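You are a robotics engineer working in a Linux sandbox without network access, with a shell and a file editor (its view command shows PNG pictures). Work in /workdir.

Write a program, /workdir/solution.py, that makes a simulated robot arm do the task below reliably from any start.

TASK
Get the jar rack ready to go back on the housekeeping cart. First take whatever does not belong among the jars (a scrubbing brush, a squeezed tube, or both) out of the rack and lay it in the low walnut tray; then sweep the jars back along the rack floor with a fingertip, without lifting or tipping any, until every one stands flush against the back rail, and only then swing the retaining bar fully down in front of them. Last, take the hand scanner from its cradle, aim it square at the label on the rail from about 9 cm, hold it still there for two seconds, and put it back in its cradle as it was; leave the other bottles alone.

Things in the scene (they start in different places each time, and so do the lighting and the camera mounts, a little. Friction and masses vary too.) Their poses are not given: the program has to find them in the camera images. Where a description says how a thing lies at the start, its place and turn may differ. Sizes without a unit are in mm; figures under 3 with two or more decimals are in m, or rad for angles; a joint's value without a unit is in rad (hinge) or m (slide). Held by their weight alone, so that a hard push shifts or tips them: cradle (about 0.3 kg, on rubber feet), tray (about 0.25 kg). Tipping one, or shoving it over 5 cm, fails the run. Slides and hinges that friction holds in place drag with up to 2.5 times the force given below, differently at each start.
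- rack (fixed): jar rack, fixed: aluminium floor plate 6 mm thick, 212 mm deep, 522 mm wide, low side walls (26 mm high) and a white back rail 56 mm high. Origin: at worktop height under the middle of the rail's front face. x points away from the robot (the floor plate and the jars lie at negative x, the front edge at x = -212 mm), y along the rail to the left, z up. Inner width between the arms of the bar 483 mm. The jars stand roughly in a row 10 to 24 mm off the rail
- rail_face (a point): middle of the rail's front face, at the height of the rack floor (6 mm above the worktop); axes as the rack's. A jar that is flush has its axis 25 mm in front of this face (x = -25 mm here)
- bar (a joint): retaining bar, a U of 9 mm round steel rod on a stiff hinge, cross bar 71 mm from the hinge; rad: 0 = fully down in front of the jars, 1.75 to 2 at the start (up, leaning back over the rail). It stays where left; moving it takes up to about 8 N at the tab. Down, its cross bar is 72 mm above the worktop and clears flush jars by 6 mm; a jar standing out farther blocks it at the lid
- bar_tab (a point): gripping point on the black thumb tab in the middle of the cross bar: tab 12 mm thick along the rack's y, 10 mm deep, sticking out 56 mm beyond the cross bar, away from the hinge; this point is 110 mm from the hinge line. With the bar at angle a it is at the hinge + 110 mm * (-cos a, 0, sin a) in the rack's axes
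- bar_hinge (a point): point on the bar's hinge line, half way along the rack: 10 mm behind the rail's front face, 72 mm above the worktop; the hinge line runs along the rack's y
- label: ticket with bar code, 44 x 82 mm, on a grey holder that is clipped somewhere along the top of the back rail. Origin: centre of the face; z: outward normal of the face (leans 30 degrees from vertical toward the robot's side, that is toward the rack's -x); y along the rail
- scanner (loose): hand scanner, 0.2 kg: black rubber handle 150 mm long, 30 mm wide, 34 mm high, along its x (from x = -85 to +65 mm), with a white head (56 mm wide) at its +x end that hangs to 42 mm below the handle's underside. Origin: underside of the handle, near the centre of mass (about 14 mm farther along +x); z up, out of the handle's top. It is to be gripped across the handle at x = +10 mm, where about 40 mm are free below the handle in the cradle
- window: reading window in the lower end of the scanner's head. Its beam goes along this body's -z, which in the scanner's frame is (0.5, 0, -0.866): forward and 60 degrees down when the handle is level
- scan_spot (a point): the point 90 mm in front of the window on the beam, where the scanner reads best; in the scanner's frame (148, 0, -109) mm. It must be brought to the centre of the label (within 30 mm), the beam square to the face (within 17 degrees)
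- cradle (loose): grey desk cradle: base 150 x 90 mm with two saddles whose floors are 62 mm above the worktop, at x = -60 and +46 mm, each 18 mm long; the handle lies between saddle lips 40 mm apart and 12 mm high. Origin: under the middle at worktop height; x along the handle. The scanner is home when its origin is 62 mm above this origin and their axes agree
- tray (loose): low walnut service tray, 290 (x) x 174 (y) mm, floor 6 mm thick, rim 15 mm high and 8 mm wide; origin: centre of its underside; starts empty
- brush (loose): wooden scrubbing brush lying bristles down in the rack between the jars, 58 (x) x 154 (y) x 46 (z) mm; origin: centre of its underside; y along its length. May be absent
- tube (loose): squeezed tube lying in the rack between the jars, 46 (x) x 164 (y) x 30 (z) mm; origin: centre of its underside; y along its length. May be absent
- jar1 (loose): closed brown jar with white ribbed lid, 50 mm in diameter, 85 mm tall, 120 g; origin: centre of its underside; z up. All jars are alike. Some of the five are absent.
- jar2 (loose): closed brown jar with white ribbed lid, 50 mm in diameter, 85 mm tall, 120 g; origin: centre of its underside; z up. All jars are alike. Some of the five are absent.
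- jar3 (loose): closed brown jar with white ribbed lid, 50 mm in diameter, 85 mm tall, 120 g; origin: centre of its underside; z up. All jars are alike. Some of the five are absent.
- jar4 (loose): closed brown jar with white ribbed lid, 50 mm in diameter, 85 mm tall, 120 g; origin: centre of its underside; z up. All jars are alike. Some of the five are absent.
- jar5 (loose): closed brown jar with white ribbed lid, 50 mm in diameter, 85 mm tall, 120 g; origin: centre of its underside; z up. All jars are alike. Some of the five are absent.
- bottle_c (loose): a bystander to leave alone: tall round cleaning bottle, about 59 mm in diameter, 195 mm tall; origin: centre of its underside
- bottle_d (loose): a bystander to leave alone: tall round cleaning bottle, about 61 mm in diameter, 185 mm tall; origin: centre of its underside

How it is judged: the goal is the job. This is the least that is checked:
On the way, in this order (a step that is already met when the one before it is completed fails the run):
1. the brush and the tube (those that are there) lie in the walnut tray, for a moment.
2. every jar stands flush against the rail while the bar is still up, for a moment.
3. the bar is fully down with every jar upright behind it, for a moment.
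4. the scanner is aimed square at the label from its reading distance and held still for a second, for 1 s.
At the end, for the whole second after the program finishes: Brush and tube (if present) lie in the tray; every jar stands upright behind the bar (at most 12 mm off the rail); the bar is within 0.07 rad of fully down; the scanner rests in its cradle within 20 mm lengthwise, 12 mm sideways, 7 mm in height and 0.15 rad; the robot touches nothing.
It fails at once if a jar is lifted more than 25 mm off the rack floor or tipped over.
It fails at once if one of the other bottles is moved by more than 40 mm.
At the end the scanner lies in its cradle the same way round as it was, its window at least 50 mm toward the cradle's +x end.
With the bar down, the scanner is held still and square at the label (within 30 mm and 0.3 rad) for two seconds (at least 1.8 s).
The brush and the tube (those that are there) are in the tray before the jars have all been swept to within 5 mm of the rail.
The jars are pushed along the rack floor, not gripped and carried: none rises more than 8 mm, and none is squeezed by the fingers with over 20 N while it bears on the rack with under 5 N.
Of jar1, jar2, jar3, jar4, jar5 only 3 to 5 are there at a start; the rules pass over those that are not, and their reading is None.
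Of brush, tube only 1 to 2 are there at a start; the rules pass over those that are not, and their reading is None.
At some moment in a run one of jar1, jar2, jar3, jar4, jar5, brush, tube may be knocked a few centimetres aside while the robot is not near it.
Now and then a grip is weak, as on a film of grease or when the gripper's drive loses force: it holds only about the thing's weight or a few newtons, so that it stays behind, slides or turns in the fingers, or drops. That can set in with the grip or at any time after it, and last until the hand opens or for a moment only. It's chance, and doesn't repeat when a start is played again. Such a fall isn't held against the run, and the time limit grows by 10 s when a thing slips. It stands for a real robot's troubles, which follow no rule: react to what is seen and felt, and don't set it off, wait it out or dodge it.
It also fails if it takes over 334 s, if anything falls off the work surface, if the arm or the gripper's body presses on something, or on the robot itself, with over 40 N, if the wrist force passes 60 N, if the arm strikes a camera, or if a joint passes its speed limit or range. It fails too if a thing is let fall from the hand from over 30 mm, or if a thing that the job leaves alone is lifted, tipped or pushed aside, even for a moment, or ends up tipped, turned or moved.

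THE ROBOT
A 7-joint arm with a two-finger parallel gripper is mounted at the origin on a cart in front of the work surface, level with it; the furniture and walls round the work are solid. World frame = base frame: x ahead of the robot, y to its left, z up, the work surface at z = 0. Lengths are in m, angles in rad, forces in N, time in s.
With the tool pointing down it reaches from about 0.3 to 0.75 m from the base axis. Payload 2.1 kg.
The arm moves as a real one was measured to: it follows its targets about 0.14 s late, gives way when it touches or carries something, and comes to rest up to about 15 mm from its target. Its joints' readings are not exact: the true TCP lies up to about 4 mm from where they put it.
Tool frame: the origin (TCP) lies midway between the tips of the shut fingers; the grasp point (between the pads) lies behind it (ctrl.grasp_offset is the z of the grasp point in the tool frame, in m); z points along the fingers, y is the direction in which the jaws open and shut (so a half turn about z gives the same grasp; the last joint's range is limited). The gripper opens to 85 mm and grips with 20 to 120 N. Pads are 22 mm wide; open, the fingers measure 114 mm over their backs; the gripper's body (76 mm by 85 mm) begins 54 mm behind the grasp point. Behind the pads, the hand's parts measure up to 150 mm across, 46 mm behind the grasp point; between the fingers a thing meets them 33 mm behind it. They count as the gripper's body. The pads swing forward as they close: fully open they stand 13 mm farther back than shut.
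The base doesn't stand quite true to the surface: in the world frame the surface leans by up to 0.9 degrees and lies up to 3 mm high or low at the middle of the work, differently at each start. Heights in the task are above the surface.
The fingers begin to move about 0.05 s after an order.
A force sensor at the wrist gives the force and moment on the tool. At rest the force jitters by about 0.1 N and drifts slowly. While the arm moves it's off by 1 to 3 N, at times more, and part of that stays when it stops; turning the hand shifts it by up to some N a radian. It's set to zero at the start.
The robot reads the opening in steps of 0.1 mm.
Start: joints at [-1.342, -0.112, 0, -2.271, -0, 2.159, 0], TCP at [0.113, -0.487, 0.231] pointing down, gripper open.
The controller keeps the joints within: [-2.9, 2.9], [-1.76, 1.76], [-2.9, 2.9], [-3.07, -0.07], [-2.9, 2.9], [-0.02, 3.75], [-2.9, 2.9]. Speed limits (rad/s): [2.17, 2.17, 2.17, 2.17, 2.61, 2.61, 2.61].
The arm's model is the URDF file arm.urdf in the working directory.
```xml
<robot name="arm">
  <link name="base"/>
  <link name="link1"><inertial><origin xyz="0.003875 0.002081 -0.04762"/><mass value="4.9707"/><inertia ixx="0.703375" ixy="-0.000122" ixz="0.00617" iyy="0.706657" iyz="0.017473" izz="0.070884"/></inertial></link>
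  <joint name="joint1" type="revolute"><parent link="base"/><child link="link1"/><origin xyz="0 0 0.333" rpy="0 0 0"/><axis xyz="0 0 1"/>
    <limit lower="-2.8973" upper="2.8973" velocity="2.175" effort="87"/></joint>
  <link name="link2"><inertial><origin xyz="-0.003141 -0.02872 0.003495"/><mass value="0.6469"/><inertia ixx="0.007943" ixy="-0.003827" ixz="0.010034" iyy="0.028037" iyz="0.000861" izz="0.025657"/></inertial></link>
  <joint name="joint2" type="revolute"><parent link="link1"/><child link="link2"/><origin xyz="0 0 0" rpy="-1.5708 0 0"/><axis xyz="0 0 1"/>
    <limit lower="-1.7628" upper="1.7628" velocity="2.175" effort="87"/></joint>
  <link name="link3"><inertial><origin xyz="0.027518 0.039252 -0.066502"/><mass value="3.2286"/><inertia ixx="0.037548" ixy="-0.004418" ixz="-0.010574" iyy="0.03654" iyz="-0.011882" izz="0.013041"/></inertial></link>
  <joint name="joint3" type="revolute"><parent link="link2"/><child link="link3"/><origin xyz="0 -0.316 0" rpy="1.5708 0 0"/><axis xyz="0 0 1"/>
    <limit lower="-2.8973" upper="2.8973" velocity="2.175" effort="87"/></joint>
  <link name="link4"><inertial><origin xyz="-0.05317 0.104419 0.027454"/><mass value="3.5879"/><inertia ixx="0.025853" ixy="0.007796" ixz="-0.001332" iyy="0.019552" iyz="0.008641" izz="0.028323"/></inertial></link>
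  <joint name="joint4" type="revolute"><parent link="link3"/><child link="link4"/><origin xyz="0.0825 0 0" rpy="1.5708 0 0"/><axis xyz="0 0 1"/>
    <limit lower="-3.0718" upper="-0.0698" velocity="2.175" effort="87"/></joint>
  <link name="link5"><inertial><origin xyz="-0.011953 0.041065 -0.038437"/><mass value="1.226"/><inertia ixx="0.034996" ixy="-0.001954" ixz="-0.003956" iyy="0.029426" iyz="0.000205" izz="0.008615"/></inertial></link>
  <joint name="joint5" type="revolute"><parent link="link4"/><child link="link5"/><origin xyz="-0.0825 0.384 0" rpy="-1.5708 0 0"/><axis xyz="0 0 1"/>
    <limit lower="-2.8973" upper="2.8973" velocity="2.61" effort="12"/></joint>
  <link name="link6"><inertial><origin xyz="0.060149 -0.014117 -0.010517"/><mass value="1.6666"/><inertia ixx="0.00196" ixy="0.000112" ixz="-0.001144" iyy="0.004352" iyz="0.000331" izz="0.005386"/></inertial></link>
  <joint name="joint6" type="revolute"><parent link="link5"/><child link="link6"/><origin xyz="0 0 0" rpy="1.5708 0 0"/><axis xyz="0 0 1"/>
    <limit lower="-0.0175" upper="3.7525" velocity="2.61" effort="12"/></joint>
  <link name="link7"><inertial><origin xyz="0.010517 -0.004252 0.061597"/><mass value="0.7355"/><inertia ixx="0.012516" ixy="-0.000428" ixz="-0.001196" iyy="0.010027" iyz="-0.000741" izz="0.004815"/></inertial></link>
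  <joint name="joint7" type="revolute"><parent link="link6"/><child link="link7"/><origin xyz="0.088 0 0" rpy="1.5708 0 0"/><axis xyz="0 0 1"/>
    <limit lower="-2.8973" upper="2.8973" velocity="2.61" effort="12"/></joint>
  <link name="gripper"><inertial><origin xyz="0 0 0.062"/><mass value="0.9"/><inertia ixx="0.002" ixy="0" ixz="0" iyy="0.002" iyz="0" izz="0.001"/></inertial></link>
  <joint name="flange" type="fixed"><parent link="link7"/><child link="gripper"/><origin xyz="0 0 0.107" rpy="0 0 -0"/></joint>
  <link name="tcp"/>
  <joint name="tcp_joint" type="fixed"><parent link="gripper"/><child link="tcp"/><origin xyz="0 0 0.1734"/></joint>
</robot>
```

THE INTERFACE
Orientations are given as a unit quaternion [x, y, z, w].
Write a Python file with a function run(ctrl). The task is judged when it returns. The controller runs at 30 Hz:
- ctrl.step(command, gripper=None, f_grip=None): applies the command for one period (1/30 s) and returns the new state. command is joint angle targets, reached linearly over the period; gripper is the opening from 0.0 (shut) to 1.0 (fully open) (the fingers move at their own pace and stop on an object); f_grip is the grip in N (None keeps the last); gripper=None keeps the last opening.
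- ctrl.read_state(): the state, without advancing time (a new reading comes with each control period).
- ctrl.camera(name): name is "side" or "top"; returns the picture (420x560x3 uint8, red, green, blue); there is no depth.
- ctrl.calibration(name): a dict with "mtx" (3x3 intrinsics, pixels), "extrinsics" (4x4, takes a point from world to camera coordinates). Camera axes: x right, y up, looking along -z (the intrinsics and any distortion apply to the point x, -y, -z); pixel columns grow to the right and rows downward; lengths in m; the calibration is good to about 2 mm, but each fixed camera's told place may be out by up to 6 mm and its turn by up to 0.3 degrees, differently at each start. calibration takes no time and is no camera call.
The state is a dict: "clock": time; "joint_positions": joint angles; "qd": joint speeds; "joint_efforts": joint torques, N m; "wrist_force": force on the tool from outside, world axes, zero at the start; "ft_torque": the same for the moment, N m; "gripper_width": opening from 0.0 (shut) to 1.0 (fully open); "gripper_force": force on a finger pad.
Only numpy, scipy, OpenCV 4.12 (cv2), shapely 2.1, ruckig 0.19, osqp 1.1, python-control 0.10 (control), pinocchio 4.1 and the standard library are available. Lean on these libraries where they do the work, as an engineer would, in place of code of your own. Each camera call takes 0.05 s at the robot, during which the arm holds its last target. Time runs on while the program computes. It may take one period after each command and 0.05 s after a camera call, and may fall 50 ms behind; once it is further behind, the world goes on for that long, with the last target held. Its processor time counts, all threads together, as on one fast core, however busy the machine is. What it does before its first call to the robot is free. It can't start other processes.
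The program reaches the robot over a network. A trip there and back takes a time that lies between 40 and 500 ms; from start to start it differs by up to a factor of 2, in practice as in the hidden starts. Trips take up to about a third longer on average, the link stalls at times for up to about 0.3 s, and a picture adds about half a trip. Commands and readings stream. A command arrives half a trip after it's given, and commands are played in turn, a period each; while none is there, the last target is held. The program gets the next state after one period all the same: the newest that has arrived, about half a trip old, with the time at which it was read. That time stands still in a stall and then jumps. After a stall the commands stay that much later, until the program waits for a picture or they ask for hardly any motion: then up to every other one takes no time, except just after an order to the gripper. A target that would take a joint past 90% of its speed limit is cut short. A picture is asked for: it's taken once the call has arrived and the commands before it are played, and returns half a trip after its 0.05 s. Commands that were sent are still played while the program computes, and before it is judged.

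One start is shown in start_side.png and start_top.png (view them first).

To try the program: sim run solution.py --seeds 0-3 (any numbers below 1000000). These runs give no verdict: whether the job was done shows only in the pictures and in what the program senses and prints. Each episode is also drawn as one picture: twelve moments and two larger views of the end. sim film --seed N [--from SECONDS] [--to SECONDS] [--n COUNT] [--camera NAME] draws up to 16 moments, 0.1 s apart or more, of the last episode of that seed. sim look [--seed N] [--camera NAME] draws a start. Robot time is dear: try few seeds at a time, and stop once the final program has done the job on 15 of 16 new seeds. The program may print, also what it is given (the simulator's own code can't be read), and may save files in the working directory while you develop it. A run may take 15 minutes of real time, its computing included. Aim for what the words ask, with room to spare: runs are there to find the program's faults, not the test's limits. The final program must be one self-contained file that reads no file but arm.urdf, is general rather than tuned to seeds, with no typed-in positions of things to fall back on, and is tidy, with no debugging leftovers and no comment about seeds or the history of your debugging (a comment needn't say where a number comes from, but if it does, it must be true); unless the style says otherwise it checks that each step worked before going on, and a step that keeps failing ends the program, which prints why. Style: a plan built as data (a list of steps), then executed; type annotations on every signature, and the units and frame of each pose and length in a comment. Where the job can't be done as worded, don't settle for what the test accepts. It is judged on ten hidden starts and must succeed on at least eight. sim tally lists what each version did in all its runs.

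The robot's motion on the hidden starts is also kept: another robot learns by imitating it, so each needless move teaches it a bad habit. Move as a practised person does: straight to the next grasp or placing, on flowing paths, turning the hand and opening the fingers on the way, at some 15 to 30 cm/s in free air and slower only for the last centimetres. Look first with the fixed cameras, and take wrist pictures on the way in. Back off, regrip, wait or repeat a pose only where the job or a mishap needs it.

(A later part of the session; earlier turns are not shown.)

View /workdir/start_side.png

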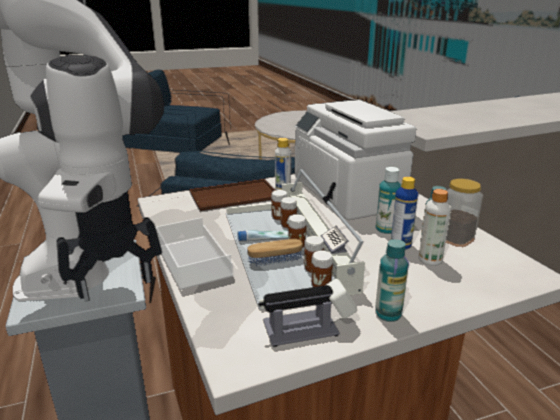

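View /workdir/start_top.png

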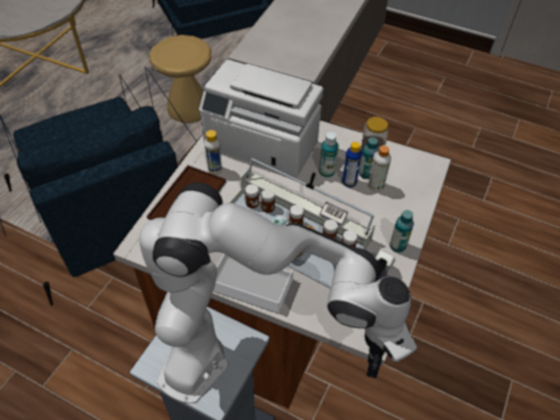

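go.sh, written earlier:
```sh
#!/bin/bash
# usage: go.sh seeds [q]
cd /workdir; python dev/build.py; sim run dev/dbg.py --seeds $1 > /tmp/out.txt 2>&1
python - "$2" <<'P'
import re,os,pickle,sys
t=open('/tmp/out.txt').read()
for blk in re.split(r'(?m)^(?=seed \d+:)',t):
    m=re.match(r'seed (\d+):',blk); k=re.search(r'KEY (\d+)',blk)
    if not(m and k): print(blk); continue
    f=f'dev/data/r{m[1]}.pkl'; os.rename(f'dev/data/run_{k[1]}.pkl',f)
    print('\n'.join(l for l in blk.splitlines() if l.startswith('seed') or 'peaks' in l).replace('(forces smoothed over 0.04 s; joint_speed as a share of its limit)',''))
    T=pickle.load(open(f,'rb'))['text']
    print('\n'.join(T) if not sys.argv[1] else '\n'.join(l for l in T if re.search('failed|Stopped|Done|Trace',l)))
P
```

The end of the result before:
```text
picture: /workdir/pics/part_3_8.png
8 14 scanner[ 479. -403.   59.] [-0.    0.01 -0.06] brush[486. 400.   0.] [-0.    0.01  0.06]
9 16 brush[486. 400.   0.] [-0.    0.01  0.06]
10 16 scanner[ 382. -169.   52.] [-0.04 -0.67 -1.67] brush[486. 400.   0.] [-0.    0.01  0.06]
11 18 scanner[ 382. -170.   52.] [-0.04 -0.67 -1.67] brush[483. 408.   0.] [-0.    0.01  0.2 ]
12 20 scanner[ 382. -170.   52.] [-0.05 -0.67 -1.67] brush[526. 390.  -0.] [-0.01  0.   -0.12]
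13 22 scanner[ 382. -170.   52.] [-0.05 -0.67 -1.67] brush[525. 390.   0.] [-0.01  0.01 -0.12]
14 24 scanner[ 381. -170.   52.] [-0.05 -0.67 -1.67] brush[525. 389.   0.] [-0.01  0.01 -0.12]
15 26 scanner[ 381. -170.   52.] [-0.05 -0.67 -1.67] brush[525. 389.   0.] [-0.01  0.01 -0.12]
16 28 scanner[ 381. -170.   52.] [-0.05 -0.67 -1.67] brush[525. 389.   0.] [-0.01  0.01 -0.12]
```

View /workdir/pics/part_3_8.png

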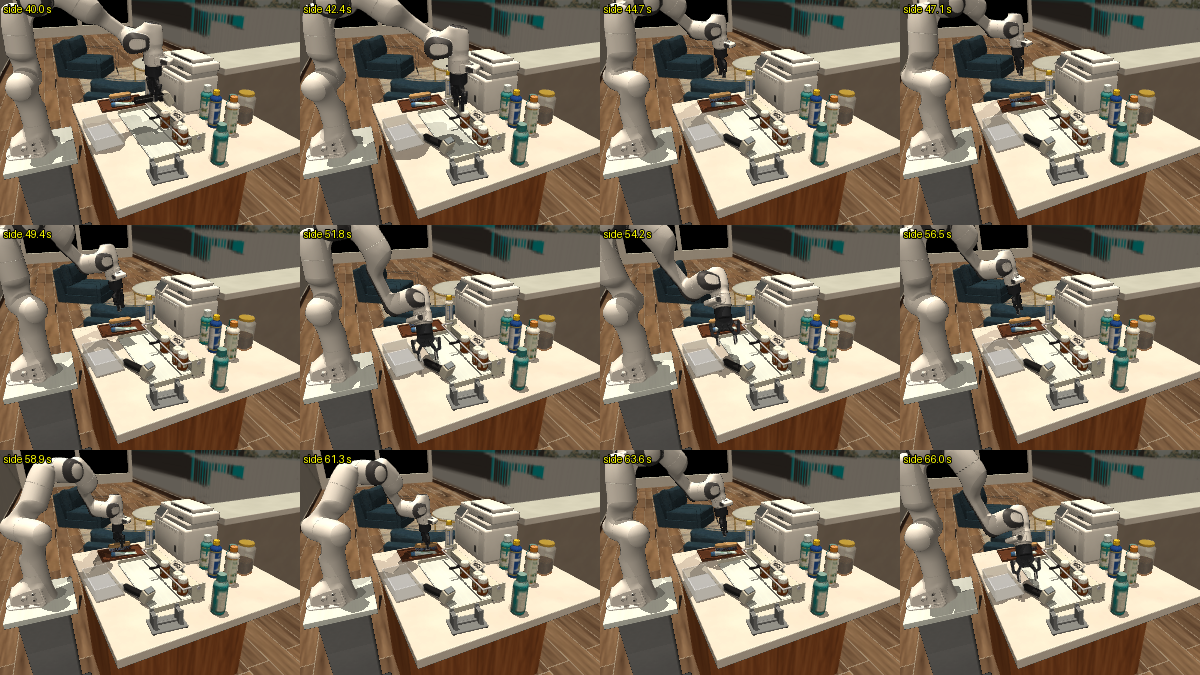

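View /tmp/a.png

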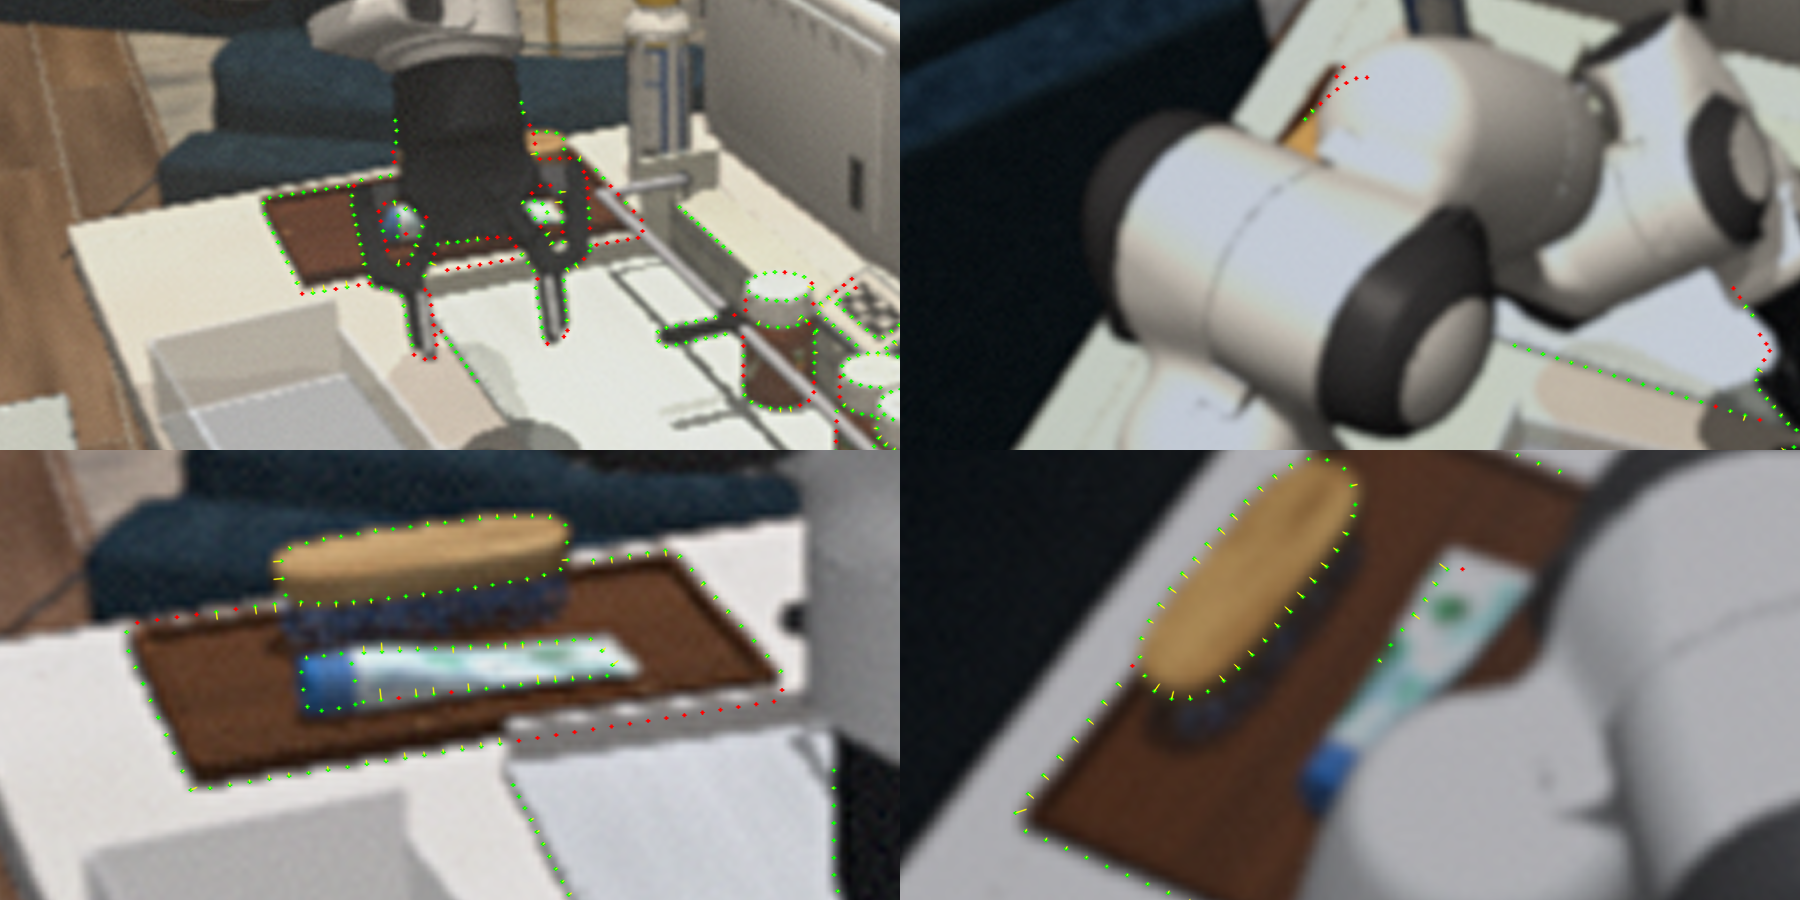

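```bash
cd /workdir; wc -l dev/src/*.py solution.py; cat dev/src/a_head.py dev/src/b_shapes.py; cat dev/fault.txt
```

```bash
cd /workdir; cat dev/src/c_vision.py
```

```bash
cd /workdir; cat dev/src/d_eyes.py
```

```bash
cd /workdir; cat dev/src/e_arm.py
```

```bash
cd /workdir; cat dev/src/f_skills.py
```

```bash
cd /workdir; cat dev/src/g_plan.py dev/tail.txt dev/build.py dev/go.sh; sim tally
```

```text
   146 dev/src/a_head.py
   141 dev/src/b_shapes.py
   254 dev/src/c_vision.py
   236 dev/src/d_eyes.py
   229 dev/src/e_arm.py
   488 dev/src/f_skills.py
    56 dev/src/g_plan.py
  1537 solution.py
  3087 total
"""Make the jar rack ready for the cart: clear it, sweep the jars, lower the bar, scan the label.

Conventions: lengths in m, angles in rad, forces in N, times in s. A pose is a 4x4 matrix that
takes points from the frame it describes to its parent frame; "world" is the robot's base frame.

Layout: geometry and shape models, vision (one scene estimate, refined by every look), the arm
(smooth paths and a servo), the skills, and at the end the plan: a list of steps, executed in turn.
"""
from __future__ import annotations

from collections import Counter, deque
from contextlib import suppress
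from dataclasses import dataclass, field, replace
from functools import lru_cache, partial
from itertools import combinations, permutations
from typing import Any, Callable, Iterable, Sequence

import cv2
import numpy as np
import pinocchio as pin
from scipy.ndimage import gaussian_filter1d
from scipy.spatial.transform import Rotation
from shapely import MultiPoint, Polygon

Array = np.ndarray
Vector = Sequence[float] | Array

DT = 1 / 30  # s, control period
CAMERAS = ("side", "top")
UP = np.array([0.0, 0.0, 1.0])

# Lengths in m, each in the frame of the thing it belongs to.
RACK_DEPTH, RACK_HALF_WIDTH, RACK_FLOOR, RAIL_HEIGHT = 0.212, 0.261, 0.006, 0.056
HINGE = (0.010, 0.0, 0.072)  # rack frame
LABEL_SEAT = (0.019, 0.0, 0.081)  # rack frame; the label's y varies
JAR_RADIUS, JAR_HEIGHT = 0.025, 0.085
TRAY_SIZE, TRAY_FLOOR, TRAY_RIM = (0.290, 0.174, 0.015), 0.006, 0.008
SADDLE_HEIGHT = 0.062
SCAN_SPOT = (0.148, 0.0, -0.109)  # scanner frame
FULL_OPENING = 0.085


class StepFailed(Exception):
    """A step did not work; the message says why."""


# ------------------------------------------------------------------------------------ geometry

def pose(xyz: Vector = (0, 0, 0), yaw: float = 0.0, pitch: float = 0.0, roll: float = 0.0) -> Array:
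    """Pose at xyz (m, parent frame), turned about z, then the new y, then the new x (rad)."""
    out = np.eye(4)
    out[:3, :3], out[:3, 3] = pin.rpy.rpyToMatrix(float(roll), float(pitch), float(yaw)), xyz
    return out


def yawed(yaws: Vector) -> list[Array]:
    """Pure turns about z (rad)."""
    return [pose(yaw=yaw) for yaw in yaws]


def inverse(frame: Array) -> Array:
    """The parent frame's pose in `frame`."""
    return np.linalg.inv(frame)


def apply(frame: Array, points: Vector) -> Array:
    """Points (m) given in `frame`, expressed in its parent frame."""
    return np.asarray(points) @ frame[:3, :3].T + frame[:3, 3]


def shifted(frame: Array, offset: Vector) -> Array:
    """`frame` moved by offset (m, parent axes)."""
    return pose(offset) @ frame


def heading(frame: Array) -> float:
    """Direction of the frame's x axis about the parent's z (rad)."""
    return float(np.arctan2(frame[1, 0], frame[0, 0]))


def hand_pose(tip: Vector, yaw: float, lean: float = 0.0) -> Array:
    """Tool pose (world) with the TCP at `tip` (m) and the jaws across the direction `yaw` (rad),
    the fingers pointing down and by `lean` (rad) away from the robot's base."""
    outward = np.arctan2(tip[1], tip[0])
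    along = np.array([np.sin(lean) * np.cos(outward), np.sin(lean) * np.sin(outward), -np.cos(lean)])
    across = np.cross(along, (np.cos(yaw), np.sin(yaw), 0))
    across /= np.linalg.norm(across)
    out = pose(tip)
    out[:3, :3] = np.column_stack([np.cross(across, along), across, along])
    return out


def nearest_turn(angle: float, to: float, period: float) -> float:
    """The angle (rad) closest to `to` that differs from `angle` by whole periods."""
    return angle + period * round((to - angle) / period)


def ramp(x: Array | float, zero: float, one: float) -> Array:
    """0 at x = zero, 1 at x = one, linear between and level beyond."""
    return np.clip((x - zero) / (one - zero), 0, 1)


def grid(*axes: Vector) -> Array:
    """All combinations of the axes' values, one per row."""
    return np.stack(np.meshgrid(*axes, indexing="ij"), -1).reshape(-1, len(axes))


def span(half: float, step: float) -> Array:
    """Values from -half to +half, about `step` apart, 0 among them."""
    return np.linspace(-half, half, 2 * round(half / step) + 1)


class Kinematics:
    """The arm's model; poses are in the world frame, joint angles in rad."""

    def __init__(self) -> None:
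        self.model = pin.buildModelFromUrdf("arm.urdf")
        self.data = self.model.createData()
        self.tcp, self.flange = self.model.getFrameId("tcp"), self.model.getFrameId("gripper")

    def tool(self, q: Array) -> Array:
        """Pose of the tool frame."""
        pin.framesForwardKinematics(self.model, self.data, q)
        return self.data.oMf[self.tcp].homogeneous.copy()

    def links(self, q: Array) -> list[Array]:
        """Poses of link1 to link7."""
        pin.forwardKinematics(self.model, self.data, q)
        return [self.data.oMi[i].homogeneous.copy() for i in range(1, 8)]

    def jacobian(self, q: Array, frame: int) -> Array:
        """Velocity of a frame (m/s, rad/s; world axes) per joint speed."""
        return pin.computeFrameJacobian(self.model, self.data, q, frame, pin.LOCAL_WORLD_ALIGNED)

    def solve(self, target: Array, q: Array, rounds: int = 3) -> Array:
        """Joint angles near q that put the tool at `target`. Joints 3 and 5 twist as little as they
        can: a sideways tilt of the hand is given up where the arm could not make it calmly."""
        weights = np.array([50, 50, 50, 1, 1, 1, 0.15, 0.12])
        for _ in range(rounds):
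            now = self.tool(q)
            error = np.r_[target[:3, 3] - now[:3, 3], pin.log3(target[:3, :3] @ now[:3, :3].T), -q[[2, 4]]]
            rows = np.vstack([self.jacobian(q, self.tcp), np.eye(7)[[2, 4]]])
            q = q + np.linalg.lstsq(rows * weights[:, None], error * weights, rcond=None)[0]
        return q


# -------------------------------------------------------------------------------- shape models

@dataclass(frozen=True, eq=False)
class Part:
    """A convex piece of a thing: the hull of `points` (m, in the thing's frame).

    `look` names how its outline shows in a picture (see `looks_of`); None: it only hides what is
    behind it. With `edge`, only the side from the first point to the second is looked for.
    """
    points: Array
    look: str | None = None
    edge: bool = False


def edge(a: Vector, b: Vector, inner: Vector, look: str) -> Part:
    """The straight edge from a to b of a surface that has the point `inner` on it (m)."""
    return Part(np.array([a, b, inner], float), look, True)


def box(x: Vector, y: Vector, z: Vector, bevel: float = 0.0) -> Array:
    """Corners of a box with the given ranges (m), its edges cut back by `bevel` (m)."""
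    ranges = np.array([x, y, z], float)
    if not bevel:
        return grid(*ranges)
    inner = ranges + [bevel, -bevel]
    return np.vstack([grid(*np.where(np.arange(3)[:, None] == k, ranges, inner)) for k in range(3)])


def oval(half_x: float, half_y: float, heights: Vector, squareness: float = 2.0) -> Array:
    """Points of an upright prism whose section is a superellipse (m)."""
    turn = np.linspace(0, 2 * np.pi, 24, endpoint=False)
    unit = np.c_[np.cos(turn), np.sin(turn)]
    ring = np.sign(unit) * np.abs(unit) ** (2 / squareness) * [half_x, half_y]
    return np.vstack([np.c_[ring, np.full(len(ring), z)] for z in heights])


def capsule(a: Vector, b: Vector, radius: float) -> Array:
    """Points of a capsule from a to b (m)."""
    ball = np.delete(grid(*[(-1, 0, 1)] * 3), 13, axis=0)
    ball = radius * ball / np.linalg.norm(ball, axis=1, keepdims=True)
    return np.vstack([ball + a, ball + b])


def finger_swing(opening: float) -> float:
    """How far the finger links have swung in (rad) at an opening (m)."""
    return float(np.arctan2(0.037, 0.044) - np.arcsin((0.037 - (FULL_OPENING - opening) / 2) / 0.0575))


def hand_parts(opening: float) -> list[Part]:
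    """The gripper at an opening (m), in the tool frame."""
    def link(joints: Iterable[Vector], half_width: float, radius: float) -> Array:
        disc = oval(radius, radius, [0])[::3, :2]
        return np.array([(x, *(j + d)) for j in joints for d in disc for x in (-half_width, half_width)])

    swing = pose(yaw=finger_swing(opening))[:2, :2]
    knuckle, driver = np.array([0.0132, -0.1017]), np.array([0.0306, -0.1077])  # (y, z) of the pivots
    root, elbow = knuckle + swing @ (0.037, 0.044), driver + swing @ (0.0315, -0.0041)
    heel, base = root + (0.018, -0.0065), (0.0, *root)
    finger = [box((-0.011, 0.011), (-0.0077, -0.001), (0.007, 0.0445)) + base,
              np.vstack([box((-0.0075, 0.0075), (-0.002, 0.007), (0, 0)),
                         box((-0.0075, 0.0075), (-0.002, 0.004), (0.042, 0.042))]) + base,
              link([root, heel], 0.0135, 0.006), link([heel, elbow], 0.0135, 0.006),
              link([elbow, driver], 0.010, 0.006), link([knuckle, root], 0.018, 0.006)]
    body = [oval(0.0375, 0.0375, (-0.173, -0.128)), box((-0.018, 0.018), (-0.040, 0.040), (-0.135, -0.095), 0.004),
            box((-0.016, 0.016), (-0.022, 0.022), (-0.12, -0.073), 0.004)]
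    return ([Part(p * (1, side, 1), "black") for p in finger for side in (1, -1)] + [Part(p, "black") for p in body]
            + [Part(box((0.03, 0.095), (-0.05, 0.05), (-0.19, -0.145)))])


@lru_cache
def hand_cloud(opening: float) -> Array:
    """Points (m, tool frame) all over the gripper at an opening (m), for judging clearances."""
    chords = [share * part.points + (1 - share) * part.points[:, None]
              for part in hand_parts(opening) for share in (0.1, 0.25, 0.4, 0.5)]
    cells = np.rint(np.vstack([chord.reshape(-1, 3) for chord in chords]) / 0.003).astype(int)
    return 0.003 * cells[np.unique(cells @ (1, 256, 65536), return_index=True)[1]]


# Capsules round the arm: link number, two ends (m, link frame), radius (m).
ARM_HULL = [(1, (0, 0, -0.33), (0, 0, 0), 0.075), (2, (0, 0, -0.06), (0, 0, 0.06), 0.075),
            (2, (0, 0, 0), (0, -0.25, 0), 0.07), (3, (0, 0, -0.08), (0.0825, 0.04, 0), 0.07),
            (4, (0, 0, -0.055), (0, 0, 0.055), 0.07), (4, (0, 0, 0.04), (-0.0825, 0.12, 0), 0.07),
            (5, (0, 0, -0.26), (0, 0.02, -0.19), 0.065), (5, (0, 0.06, -0.2), (0, 0.085, 0), 0.04),
            (5, (0, 0.075, 0), (0, 0, 0), 0.06), (6, (0, 0, 0), (0.088, 0, 0), 0.06),
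            (7, (0, 0, -0.04), (0, 0, 0.07), 0.055)]

LENGTHWISE = pose(pitch=np.pi / 2)  # lays a prism's axis along x
SHAPES: dict[str, list[Part]] = {
    "rack": [edge((0, -0.24, RAIL_HEIGHT), (0, 0.24, RAIL_HEIGHT), (0.02, 0, RAIL_HEIGHT), "light"),
             edge((-RACK_DEPTH, -0.25, 0.003), (-RACK_DEPTH, 0.25, 0.003), (-0.2, 0, 0.003), "line")],
    # The bar's frame is on the hinge, the tab along -x.
    "bar": [Part(box((-0.1265, -0.068), (-0.006, 0.006), (-0.005, 0.005), 0.002), "black"),
            Part(box((-0.077, -0.066), (-0.0145, 0.0145), (-0.006, 0.006), 0.003), "black")],
    "label": [Part(box((-0.024, 0.024), (-0.04, 0.04), (-0.002, -0.002))),
              *(edge((-0.02, y, 0), (0.012, y, 0), (0, 0, 0), "paper") for y in (-0.042, 0.042)),
              *(edge((-0.009, y, 0), (0.012, y, 0), (0, 0, 0), "print") for y in (-0.031, 0.031)),
              edge((-0.022, -0.036, 0), (-0.022, 0.036, 0), (0, 0, 0), "paper"),
              edge((-0.009, -0.03, 0), (-0.009, 0.03, 0), (0, 0, 0), "print")],
    "jar": [Part(oval(JAR_RADIUS, JAR_RADIUS, (0.002, 0.062)), "brown"),
            Part(oval(0.0235, 0.0235, (0.065, JAR_HEIGHT - 0.001)), "lid"),
            Part(oval(0.023, 0.023, [JAR_HEIGHT]), "light")],
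    # Brush and tube have x along their length here, the tube's cap at -x.
    "brush": [Part(oval(0.073, 0.024, (0.028, 0.046), 2.8), "wood"), Part(oval(0.07, 0.024, (0, 0.024), 2.8))],
    "tube": [Part(apply(LENGTHWISE, oval(0.013, 0.013, (-0.079, -0.058))) + (0, 0, 0.0145), "blue"),
             Part(np.vstack([apply(LENGTHWISE, oval(0.012, 0.012, [-0.056])) + (0, 0, 0.015),
                             box((0.069, 0.069), (-0.020, 0.020), (0.006, 0.009))]), "teal")],
    "tray": [Part(box((-0.145, 0.145), (-0.087, 0.087), (0, TRAY_SIZE[2])), "walnut")],
    "cradle": [Part(box((-0.078, 0.071), (-0.045, 0.045), (0.001, 0.007)), "dark"),
               *(Part(box((x - 0.0085, x + 0.0085), (-0.024, 0.024), (0.009, 0.07)), "dark") for x in (-0.059, 0.047))],
    "scanner": [Part(box((-0.08, 0.064), (-0.014, 0.014), (0.001, 0.0335), 0.004), "black"),
                Part(apply(pose((0.088, 0, 0), pitch=-np.pi / 6),
                           box((-0.018, 0.018), (-0.028, 0.028), (-0.038, 0.032), 0.004)))],
}


@dataclass(frozen=True)
class Stray:
    """A thing that does not belong in the rack. Lengths in m, in its frame (x along its length)."""
    size: tuple[float, float, float]
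    grip_x: float  # where to take it
    tip_height: float  # of the TCP above its underside when taken
    opening: float  # of the fingers on the way down
    least_score: float  # for it to count as seen

    @property
    def corners(self) -> Array:
        """Corners of the box round it."""
        length, width, height = self.size
        return box((-length / 2, length / 2), (-width / 2, width / 2), (0, height))

    def resting(self, roll: float) -> Array:
        """Its pose on a level surface, rolled about its length by a whole number of quarter turns (rad)."""
        turn = pose(roll=roll) @ pose((0, 0, -self.size[2] / 2))
        return shifted(turn, -UP * apply(turn, self.corners)[:, 2].min())


# The low tube goes first, so that the fingers that lay the brush beside it stay above it.
STRAYS = {"tube": Stray((0.164, 0.046, 0.030), -0.012, 0.004, 0.064, 0.42),
          "brush": Stray((0.154, 0.058, 0.046), 0.0, 0.013, 0.082, 0.35)}
```

```text
# -------------------------------------------------------------------------------------- vision

@dataclass(frozen=True)
class Look:
    """How an outline shows: `tone` is higher inside it by about `contrast`, and the optional
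    maps (0 to 1) say which pixels may lie just inside and just outside it."""
    tone: Array
    contrast: float
    inside: Array | None = None
    outside: Array | None = None
    ridge: bool = False  # a thin line, higher than both its sides


def looks_of(picture: Array, white: Array) -> dict[str, Look]:
    """The looks of the scene's materials in a picture, given the worktop's colour in it."""
    red, green, blue = cv2.split(cv2.GaussianBlur(picture.astype(np.float32) / white, (0, 0), 0.6))
    light = (red + green + blue) / 3
    warm, yellow, level = red - green, green - blue, light + 0.15
    hue = yellow / np.maximum(warm, 1e-3)
    brown = ramp(warm / level, 0.04, 0.11) * ramp(hue, 1.0, 0.75)
    wood = ramp(yellow / level, 0.04, 0.1) * ramp(hue, 0.55, 0.8) * ramp(warm / level, 0.02, 0.06)
    black = ramp(light, 0.6, 0.2) * ramp(np.abs(red - blue), 0.14, 0.07)
    shade = np.log(light + 0.05)  # its steps are the same in sun and shadow
    pale = ramp(light, 0.3, 0.45) * (1 - brown)
    return {"black": Look(-light, 0.25, black), "dark": Look(-light, 0.25), "light": Look(light, 0.25),
            "line": Look(-light, 0.08, ridge=True), "brown": Look(-light, 0.2, brown),
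            "lid": Look(light, 0.2, None, brown), "walnut": Look(-light, 0.2, brown, pale),
            "wood": Look(yellow, 0.08, wood), "blue": Look(np.maximum(blue - red, 0), 0.1, ramp((blue - red) / level, 0.1, 0.25)),
            "paper": Look(shade, 0.3), "print": Look(-shade, 0.3),
            "teal": Look(np.maximum(green - red, 0), 0.05, ramp(light, 0.2, 0.35))}


def sample(image: Array, pixels: Array) -> Array:
    """An image's values at a 2-D array of (column, row) positions."""
    return cv2.remap(image, pixels.astype(np.float32), None, cv2.INTER_LINEAR, borderMode=cv2.BORDER_REPLICATE)


def response(look: Look, pixels: Array, normals: Array, reach: float) -> tuple[Array, Array]:
    """Step in tone across an outline (in units of the look's contrast) measured `reach` pixels to
    either side, and how well the colours there agree with the look (0 to 1)."""
    agree = np.ones(pixels.shape[:2], np.float32)
    if look.ridge:
        sides = np.maximum(sample(look.tone, pixels - 2 * normals), sample(look.tone, pixels + 2 * normals))
        return (sample(look.tone, pixels) - sides) / look.contrast, agree
    step = sample(look.tone, pixels - reach * normals) - sample(look.tone, pixels + reach * normals)
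    for gate, side in ((look.inside, -1.5), (look.outside, 1.5)):
        if gate is not None:
            agree *= sample(gate, pixels + side * normals)
    return step / look.contrast, agree


@dataclass(eq=False)
class Body:
    """A frame in the scene estimate, with the parts fixed in it."""
    index: int  # its place in the covariance
    parent: Body | None = None
    local: Array = field(default_factory=pose)  # pose in the parent's frame (None: world)
    parts: Sequence[Part] = ()

    @property
    def world(self) -> Array:
        """Pose in the world frame."""
        return self.local if self.parent is None else self.parent.world @ self.local

    @property
    def slot(self) -> slice:
        """Where its shift (m) and turn (rad), in its own axes, are in the covariance."""
        return slice(6 * self.index, 6 * self.index + 6)


@dataclass
class View:
    """One picture, ready for fitting."""
    camera: Body  # x right, y down, z ahead
    intrinsics: Array  # pixels
    looks: dict[str, Look]
    arm: Sequence[Array]  # hulls round the arm (m, world)

    def project(self, points: Array) -> tuple[Array, Array]:
        """Pixel positions and depths (m) of world points (m)."""
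        rays = apply(inverse(self.camera.world), points) @ self.intrinsics.T
        return rays[..., :2] / rays[..., 2:], rays[..., 2]


@dataclass
class Outline:
    """Points on the visible outline of one part in one view."""
    view: View
    body: Body
    part: Part
    points: Array  # m, the body's frame
    normals: Array  # outward, in the picture


class Scene:
    """A joint estimate of where everything is, the cameras included (an iterated Kalman filter).

    The hand is fitted like any other thing, which ties the cameras to the arm's own readings.
    """
    SIZE = 6 * 20
    SPACING = 2.5  # pixels between outline points
    PART_WEIGHT = 12.0  # errors along one outline are alike, so it counts as this many points at most

    def __init__(self) -> None:
        self.bodies: dict[str, Body] = {}
        self.covariance = np.zeros((self.SIZE, self.SIZE))

    def put(self, name: str, parent: Body | None, local: Array, spread: Vector, parts: Sequence[Part] = ()) -> Body:
        """Enter a body, or start it afresh; `spread`: standard deviations (m, rad) in its own axes."""
        body = self.bodies.setdefault(name, Body(len(self.bodies)))
        body.parent, body.local, body.parts = parent, local, parts
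        self.loosen(body, spread)
        return body

    def loosen(self, body: Body, spread: Vector) -> None:
        """Forget how well a body's pose in its parent's frame was known."""
        self.covariance[body.slot, :] = self.covariance[:, body.slot] = 0
        self.covariance[body.slot, body.slot] = np.diag(np.square(spread))

    def attach(self, body: Body, parent: Body, world: Array, spread: Vector) -> None:
        """Hand a body over to a new parent, at the pose `world`."""
        body.parent, body.local = parent, inverse(parent.world) @ world
        self.loosen(body, spread)

    def cover(self, view: View, bodies: Iterable[Body]) -> tuple[Array, Array, list[tuple[Body | None, Part, Array]]]:
        """Which part is foremost in each pixel (-1: none), each part's depth (m), and the parts
        with their points' pixel positions."""
        pieces = [(None, Part(hull), *view.project(hull)) for hull in view.arm]
        for body in bodies:
            world = body.world
            pieces += [(body, part, *view.project(apply(world, part.points))) for part in body.parts]
        depths = np.array([depth.max() for *_, depth in pieces] + [np.inf])
        foremost = np.full(view.looks["dark"].tone.shape, -1, np.int16)
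        for k in np.argsort(-depths[:-1]):
            if not pieces[k][1].edge:
                cv2.fillConvexPoly(foremost, cv2.convexHull((pieces[k][2] * 16).astype(np.int32)), int(k), shift=4)
        return foremost, depths, [piece[:3] for piece in pieces]

    @staticmethod
    def lookup(foremost: Array, pixels: Array) -> Array:
        """The foremost part at pixel positions."""
        at = np.rint(pixels).astype(int)
        return foremost[at[..., 1].clip(0, foremost.shape[0] - 1), at[..., 0].clip(0, foremost.shape[1] - 1)]

    def outlines(self, view: View, wanted: Sequence[Body], present: Iterable[Body], spacing: float) -> list[Outline]:
        """The outlines of the `wanted` bodies, less what the `present` bodies and the arm hide."""
        foremost, depths, pieces = self.cover(view, present)
        found = []
        for k, (body, part, pixels) in enumerate(pieces):
            if part.look is None or body not in wanted:
                continue
            order = np.array([0, 1]) if part.edge else cv2.convexHull(pixels.astype(np.float32), returnPoints=False)[:, 0]
            order = order if part.edge else np.r_[order, order[0]]
            sides = np.diff(pixels[order], axis=0)
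            lengths = np.linalg.norm(sides, axis=1) + 1e-9
            along = np.r_[0, np.cumsum(lengths)]
            stops = np.arange(spacing / 2, along[-1], max(spacing, along[-1] / (40 if part.edge else 80)))
            side = np.searchsorted(along, stops) - 1
            share = ((stops - along[side]) / lengths[side])[:, None]
            at = pixels[order[side]] + share * sides[side]
            normals = sides[side] @ [[0, -1], [1, 0]] / lengths[side, None]
            normals *= np.sign(np.sum(normals * (at - pixels.mean(0)), axis=1, keepdims=True))
            hides = (depths < depths[k]) | np.array([b is body and p.look == part.look for b, p, _ in pieces] + [False])
            hides[k] = False
            seen = ~hides[self.lookup(foremost, at + 1.5 * normals)] & ~hides[self.lookup(foremost, at - normals)]
            seen &= np.all((at > 6) & (at < np.array(foremost.shape[::-1]) - 6), axis=1)
            if seen.any():
                points = (1 - share) * part.points[order[side]] + share * part.points[order[side + 1]]
                found.append(Outline(view, body, part, points[seen], normals[seen]))
        return found

    def scores(self, views: Sequence[View], body: Body, places: Array, turns: Sequence[Array], reach: float = 2.0) -> Array:
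        """How well the pictures show `body` (0 to 1) for each turn (a pose) and each place (m),
        both in its parent's frame. Every part of it must show; what is hidden is weak evidence."""
        others = [b for b in self.bodies.values() if b is not body]
        covers = [self.cover(view, others)[:2] for view in views]
        start, middle = body.local, places.mean(0)
        offsets = (places - middle) @ body.parent.world[:3, :3].T
        out = []
        for turn in turns:
            body.local = shifted(turn, middle)
            evidence: dict[Part, list[Array]] = {}
            for view, (foremost, depths) in zip(views, covers):
                for line in self.outlines(replace(view, arm=()), [body], [body], 1.5 * self.SPACING):
                    pixels, depth = view.project(apply(body.world, line.points) + offsets[:, None])
                    step, agree = response(view.looks[line.part.look], pixels, line.normals, reach)
                    hidden = depths[self.lookup(foremost, pixels)] < depth + 0.02
                    evidence.setdefault(line.part, []).append(np.where(hidden, 0.15, step.clip(0, 1) * agree))
            out.append(np.exp(np.mean([np.log(np.hstack(e).mean(1) + 0.02) for e in evidence.values()], axis=0)))
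        body.local = start
        return np.array(out)

    def search(self, views: Sequence[View], body: Body, places: Array, turns: Sequence[Array], reach: float = 2.0) -> float:
        """Move `body` to the best of the places and turns (see `scores`); returns its score."""
        scores = self.scores(views, body, places, turns, reach)
        turn, place = np.unravel_index(scores.argmax(), scores.shape)
        body.local = shifted(turns[turn], places[place])
        return float(scores.max())

    def sensitivity(self, body: Body | None, points: Array, directions: Array) -> Array:
        """How far world points (m) fixed in `body` move along world directions, per state."""
        rows = np.zeros((len(points), self.SIZE))
        while body is not None:
            world = body.world
            rows[:, body.slot] = np.hstack([directions @ world[:3, :3],
                                            np.cross(points - world[:3, 3], directions) @ world[:3, :3]])
            body = body.parent
        return rows

    def nudge(self, change: Array) -> None:
        """Apply a change of the state."""
        for body in self.bodies.values():
            body.local = body.local @ pin.exp6(change[body.slot]).homogeneous

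    def misfit(self, line: Outline, reach: float) -> tuple[Array, Array, Array]:
        """Rows of sensitivity, distances (pixels) to the edges found within `reach` pixels, weights."""
        view, points = line.view, apply(line.body.world, line.points)
        pixels, depth = view.project(points)
        offsets = span(reach + 0.5, 0.5)
        normals = line.normals[:, None]
        step, agree = response(view.looks[line.part.look], pixels[:, None] + offsets[:, None] * normals, normals, 1.0)
        left, mid, right = step[:, :-2], step[:, 1:-1], step[:, 2:]
        quality = np.where((mid >= left) & (mid > right), np.sqrt(mid.clip(0, 2)) * agree[:, 1:-1], 0)
        best = np.arange(len(points)), (quality * np.exp(-0.5 * (offsets[1:-1] / reach) ** 2)).argmax(1)
        bend = np.minimum(left[best] - 2 * mid[best] + right[best], -1e-6)
        distance = offsets[1:-1][best[1]] + (0.25 * (left[best] - right[best]) / bend).clip(-0.5, 0.5)
        weight = ramp(quality[best], 0.3, 0.8)
        weight *= min(1.0, self.PART_WEIGHT / max(weight.sum(), 1e-6))
        rays = np.c_[line.normals, -np.sum(line.normals * pixels, axis=1)] @ view.intrinsics / depth[:, None]
        directions = rays @ view.camera.world[:3, :3].T
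        rows = self.sensitivity(line.body, points, directions) - self.sensitivity(view.camera, points, directions)
        return rows, distance, weight

    def fit(self, views: Sequence[View], wanted: Sequence[Body], reaches: Vector = (3, 2, 1.5), keep: bool = True) -> None:
        """Bring the outlines of the `wanted` bodies onto the edges in the pictures, in one round per
        reach (pixels). With keep=False the evidence is not counted, so it can be used again."""
        moved, gain = np.zeros(self.SIZE), self.covariance
        for reach in reaches:
            lines = [line for view in views for line in self.outlines(view, wanted, self.bodies.values(), self.SPACING)]
            if not lines:
                return
            rows, distance, weight = (np.concatenate(x) for x in zip(*(self.misfit(line, reach) for line in lines)))
            change = np.zeros(self.SIZE)
            for scale in (reach, reach / 2, reach / 3):
                weighted = rows.T * weight / (1 + ((distance - rows @ change) / scale) ** 2)
                information = weighted @ rows
                gain = np.linalg.solve(np.eye(self.SIZE) + self.covariance @ information, self.covariance)
                change = gain @ (weighted @ distance + information @ moved) - moved
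            self.nudge(change)
            moved += change
        if keep:
            self.covariance = (gain + gain.T) / 2
```

```text
class Eyes:
    """Finds the things of this job in the pictures and keeps track of them in a `Scene`."""
    STANDING = (0.02, 0.02, 0, 0, 0, 0.3)  # spread (m, rad) of a thing on a known surface
    TUMBLED = (0.01, 0.01, 0.01, 0.05, 0.2, 0.2)  # of a thing that may lie on something
    JAR_SPREAD = (0.01, 0.01, 0, 0, 0, 0)
    BAR_SPREAD = (0, 0, 0, 0, 0.1, 0)
    JAR_SCORE = 0.35
    REACH = grid(np.arange(0.25, 0.8, 0.01), np.arange(-0.55, 0.55, 0.01), [0])  # m, worktop frame
    JAR_PLACES = grid(np.arange(-0.185, -0.02, 0.005), span(0.23, 0.005), [RACK_FLOOR])  # m, rack frame

    def __init__(self, ctrl: Any, kinematics: Kinematics) -> None:
        self.ctrl, self.kinematics, self.scene = ctrl, kinematics, Scene()
        self.intrinsics: dict[str, Array] = {}
        self.white: dict[str, Array] = {}
        self.views: list[View] = []
        self.jars: list[Body] = []
        for name in CAMERAS:
            told = ctrl.calibration(name)
            self.intrinsics[name] = np.asarray(told["mtx"])
            mount = inverse(np.diag([1.0, -1, -1, 1]) @ told["extrinsics"])
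            self.scene.put(name, None, mount, [0.003] * 3 + [0.0025] * 3)
        # The worktop's frame is the world's but for a small lean and rise.
        pivot = np.array([0.5, 0, 0])  # m, world: the middle of the arm's reach
        lean = self.scene.put("lean", None, pose(pivot), (0, 0, 0.002, 0.008, 0.008, 0))
        self.worktop = self.scene.put("worktop", lean, pose(-pivot), np.zeros(6))

    def __getitem__(self, name: str) -> Body:
        return self.scene.bodies[name]

    def capture(self, cameras: Sequence[str] = CAMERAS) -> None:
        """Take new pictures, and enter the hand where the joints say it is."""
        pictures = {name: self.ctrl.camera(name) for name in cameras}
        state = self.ctrl.read_state()
        q = np.asarray(state["joint_positions"])
        self.scene.put("hand", None, self.kinematics.tool(q), [0.0012] * 3 + [0.003] * 3,
                       hand_parts(min(state["gripper_width"], 1.0) * FULL_OPENING))
        links = self.kinematics.links(q)
        arm = [apply(links[number - 1], capsule(a, b, radius)) for number, a, b, radius in ARM_HULL]
        self.views = []
        for name, picture in pictures.items():
            view = View(self[name], self.intrinsics[name], {}, arm)
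            if name not in self.white:
                colours = sample(picture, view.project(self.REACH[None])[0])[0].astype(np.float32)
                rank = np.argsort(colours.sum(1))
                self.white[name] = colours[rank[int(0.75 * len(rank)):int(0.95 * len(rank))]].mean(0)
            view.looks = looks_of(picture, self.white[name])
            self.views.append(view)

    def refine(self, *bodies: Body) -> None:
        """Fit the hand and the given bodies to the latest pictures."""
        self.scene.fit(self.views, [self["hand"], *bodies])

    def polish(self, body: Body, views: Sequence[View], yaws: Vector = (-0.06, 0, 0.06)) -> float:
        """Search finely round a body's present place; returns the score."""
        place = body.local[:3, 3].copy()
        turns = [pose(yaw=yaw) @ shifted(body.local, -place) for yaw in yaws]
        return self.scene.search(views, body, place + grid(span(0.008, 0.002), span(0.008, 0.002), [0]), turns)

    def locate(self, name: str, parent: Body, places: Array, turns: Sequence[Array], least: float,
               views: Sequence[View] | None = None) -> bool:
        """Search for a standing thing among places (m) and turns in `parent`'s frame; False, and the
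        thing is left out of the scene, if nothing scores `least`."""
        body = self.scene.put(name, parent, pose(), self.STANDING, SHAPES[name])
        self.scene.search(views or self.views, body, places, turns)
        score = self.polish(body, views or self.views)
        LOG(name, score)
        if score < least:
            body.parts = ()
        return bool(body.parts)

    def find_rack(self) -> None:
        """Find the rack by the tab of its raised bar and by its long edges."""
        scene, views = self.scene, self.views
        tab = scene.put("bar", self.worktop, pose(), np.zeros(6), SHAPES["bar"])
        rack = scene.put("rack", self.worktop, pose(), self.STANDING, SHAPES["rack"])
        places = grid(np.arange(0.45, 0.85, 0.004), np.arange(-0.25, 0.25, 0.005), [0])
        tab_scores, best = scene.scores(views, tab, places, [pose(HINGE, pitch=1.87)])[0], (0.0, pose())
        for _ in range(3):
            place = places[tab_scores.argmax()]
            edges = scene.search(views, rack, place + grid(span(0.018, 0.002), [0], [0]), yawed(span(0.3, 0.015)))
            best = max(best, (tab_scores.max() * edges, rack.local), key=lambda entry: entry[0])
            LOG('rack', tab_scores.max(), edges)
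            tab_scores[np.linalg.norm(places - place, axis=1) < 0.03] = 0
            if tab_scores.max() < 1.25 * best[0]:
                break
        if best[0] < 0.1:
            raise StepFailed("the rack is not to be seen")
        rack.local = best[1]
        bar = scene.put("bar", rack, pose(), self.BAR_SPREAD, SHAPES["bar"])
        scene.search(views, bar, np.array([HINGE]), [pose(pitch=angle) for angle in np.arange(1.7, 2.06, 0.04)])

    def check_bar(self) -> None:
        """Find the bar's angle again, if a camera shows the tab plainly."""
        bar, turns = self["bar"], [pose(HINGE, pitch=angle) for angle in np.arange(0.02, 2.06, 0.04)]
        scores = np.max([self.scene.scores([view], bar, np.zeros((1, 3)), turns)[:, 0] for view in self.views], axis=0)
        LOG('bar', scores.max(), 0.02 + 0.04 * scores.argmax())
        if scores.max() > 0.3:
            bar.local = turns[scores.argmax()]
            self.scene.loosen(bar, self.BAR_SPREAD)
            self.refine(bar)

    def find_label(self) -> None:
        """Find the label along the rail."""
        label = self.scene.put("label", self["rack"], pose(), (0.001, 0.01, 0.001, 0, 0, 0), SHAPES["label"])
        places = LABEL_SEAT + grid(span(0.002, 0.002), span(0.2, 0.002), [0])
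        score = self.scene.search(self.views, label, places, [pose(pitch=-np.pi / 6)], 1.3)
        LOG('label', score, label.local[1, 3])
        if score < 0.3:
            label.parts = ()

    def find_jars(self) -> None:
        """Count and find the jars on the rack floor, the plainest first."""
        for jar in self.jars:
            jar.parts = ()
        self.jars, scores = [], None
        for _ in range(8):
            jar = self.scene.put(f"jar{len(self.jars)}", self["rack"], pose(), self.JAR_SPREAD, SHAPES["jar"])
            if scores is None:
                scores = self.scene.scores(self.views, jar, self.JAR_PLACES, [pose()])[0]
            jar.local = pose(self.JAR_PLACES[scores.argmax()])
            score = self.polish(jar, self.views, [0])
            LOG('jar', score)
            seen = score >= self.JAR_SCORE
            scores[np.linalg.norm(self.JAR_PLACES - jar.local[:3, 3], axis=1) < (0.045 if seen else 0.015)] = 0
            if seen:
                self.jars.append(jar)
            else:
                jar.parts = ()
            if len(self.jars) == 5 or scores.max() < 0.6 * self.JAR_SCORE:
                break

    def find_cradle(self, views: Sequence[View]) -> None:
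        """Find the cradle by the scanner in it."""
        if not self.locate("scanner", self.worktop, self.REACH + (0, 0, SADDLE_HEIGHT), yawed(span(0.45, 0.15)), 0.25, views):
            raise StepFailed("the scanner is not to be seen")
        under = shifted(self["scanner"].local, (0, 0, -SADDLE_HEIGHT))
        cradle = self.scene.put("cradle", self.worktop, under, self.STANDING, SHAPES["cradle"])
        self.scene.put("scanner", cradle, pose((0, 0, SADDLE_HEIGHT)), (0.002, 0.001, 0, 0, 0, 0.01), SHAPES["scanner"])

    def survey(self) -> None:
        """The first look: find everything. The arm at rest hides the cradle from the top camera."""
        self.capture()
        self.scene.fit(self.views, [self["hand"]], (6, 4, 2), keep=False)
        self.find_rack()
        floor = grid(np.arange(-0.18, -0.07, 0.007), span(0.21, 0.007), [RACK_FLOOR])
        self.locate("brush", self["rack"], floor, yawed(span(0.45, 0.15)), STRAYS["brush"].least_score)
        self.find_jars()
        self.locate("tube", self["rack"], floor, yawed(grid(span(0.3, 0.15), (0, np.pi)).sum(1)), STRAYS["tube"].least_score)
        if not self.locate("tray", self.worktop, self.REACH, yawed(span(0.3, 0.1)), 0.2):
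            raise StepFailed("the tray is not to be seen")
        self.find_cradle(self.views[:1])
        self.scene.fit(self.views, list(self.scene.bodies.values()), (4, 3, 2, 1.5))

    def check(self, body: Body, places: Array, yaws: Vector, least: float) -> bool | None:
        """Compare a loose thing's believed place with other places (m, its parent's frame) and
        turns (rad from its own), and move it there if it plainly shows better.

        True: it is seen. None: it is hidden, and left as believed. False: it is gone.
        """
        believed = body.local
        here, best = self.polish(body, self.views, [0]), body.local
        there = 0.0
        if here < least + 0.1:
            turns = [pose(yaw=yaw) @ shifted(believed, -believed[:3, 3]) for yaw in yaws]
            self.scene.search(self.views, body, places, turns)
            there = self.polish(body, self.views, (-0.06, 0, 0.06) if len(yaws) > 1 else [0])
        LOG('check', [n for n, b in self.scene.bodies.items() if b is body][0], here, there)
        if there > max(0.85 * least, here + 0.1):
            return True
        body.local = best if here > 0.7 * least else believed
        return True if here > 0.7 * least else None if here > 0.1 else False

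    def check_jars(self, jars: Iterable[Body]) -> list[Body]:
        """Find these jars again, in case one was knocked; returns those that are seen."""
        seen = []
        for jar in jars:
            free = np.linalg.norm(self.JAR_PLACES - jar.local[:3, 3], axis=1) < 0.09
            for other in self.jars:
                if other is not jar:
                    free &= np.linalg.norm(self.JAR_PLACES - other.local[:3, 3], axis=1) > 1.8 * JAR_RADIUS
            if self.check(jar, self.JAR_PLACES[free], [0], self.JAR_SCORE):
                self.scene.loosen(jar, self.JAR_SPREAD)
                seen.append(jar)
        return seen

    def check_stray(self, name: str) -> bool | None:
        """Find the brush or the tube again near its believed place (see `check`)."""
        body = self[name]
        near = body.local[:3, 3] + grid(span(0.07, 0.007), span(0.07, 0.007), [0])
        seen = self.check(body, near, span(0.6, 0.15), STRAYS[name].least_score)
        if seen:
            self.scene.loosen(body, self.STANDING)
        return seen

    def check_scanner(self) -> bool:
        """Find the scanner in or on its cradle; False if it is not there."""
        scanner = self.scene.put("scanner", self["cradle"], pose(), self.TUMBLED, SHAPES["scanner"])
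        places = grid(span(0.04, 0.004), span(0.012, 0.004), (SADDLE_HEIGHT, SADDLE_HEIGHT + 0.012))
        home = self.scene.scores(self.views, scanner, np.array([(0, 0, SADDLE_HEIGHT)]), [pose()]).max()
        best = self.scene.search(self.views, scanner, places, [pose(yaw=yaw, pitch=pitch) for yaw in span(0.2, 0.1)
                                                               for pitch in span(0.2, 0.1)])
        LOG('scanner', home, best)
        if home > best - 0.1:
            scanner.local = pose((0, 0, SADDLE_HEIGHT))
            self.scene.loosen(scanner, (0.005, 0.002, 0.001, 0.01, 0.02, 0.02))
        if best < 0.33:
            scanner.parts = ()
            return False
        self.refine(scanner, self["cradle"])
        return True

    def check_held_scanner(self, pivot: Array) -> None:
        """Measure how the scanner sits in the hand, in case it has slid, or turned about `pivot`
        (m, tool frame); and where the empty cradle stands."""
        scanner, cradle = self["scanner"], self["cradle"]
        believed = scanner.local
        turns = [pose(pivot, pitch=pitch) @ pose(-pivot) @ believed for pitch in span(1.0, 0.08)]
        here = self.scene.scores(self.views, scanner, np.zeros((1, 3)), [believed]).max()
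        there = self.scene.search(self.views, scanner, grid(span(0.02, 0.004), [0], span(0.024, 0.004)), turns)
        if there < here + 0.1:
            scanner.local = believed
        self.scene.loosen(scanner, (0.003, 0, 0.003, 0, 0.05, 0))
        self.scene.loosen(cradle, (0.003, 0.003, 0, 0, 0, 0.02))
        self.refine(scanner, cradle)
        LOG('in hand', here, there, scanner.local[:3, 3], pin.log3(believed[:3, :3].T @ scanner.local[:3, :3]))

    def find_fallen(self, name: str, rests: Sequence[Array], least: float) -> bool:
        """Search all the worktop for a thing lying in one of the `rests` (poses on a level surface)."""
        turns = [turn @ rest for rest in rests for turn in yawed(np.arange(0, 2 * np.pi, 0.2))]
        if not self.locate(name, self.worktop, self.REACH + (0, 0, RACK_FLOOR), turns, least):
            return False
        self.scene.loosen(self[name], self.TUMBLED)
        self.scene.fit(self.views, [self[name]], (4, 3, 2, 1.5))
        return True
```

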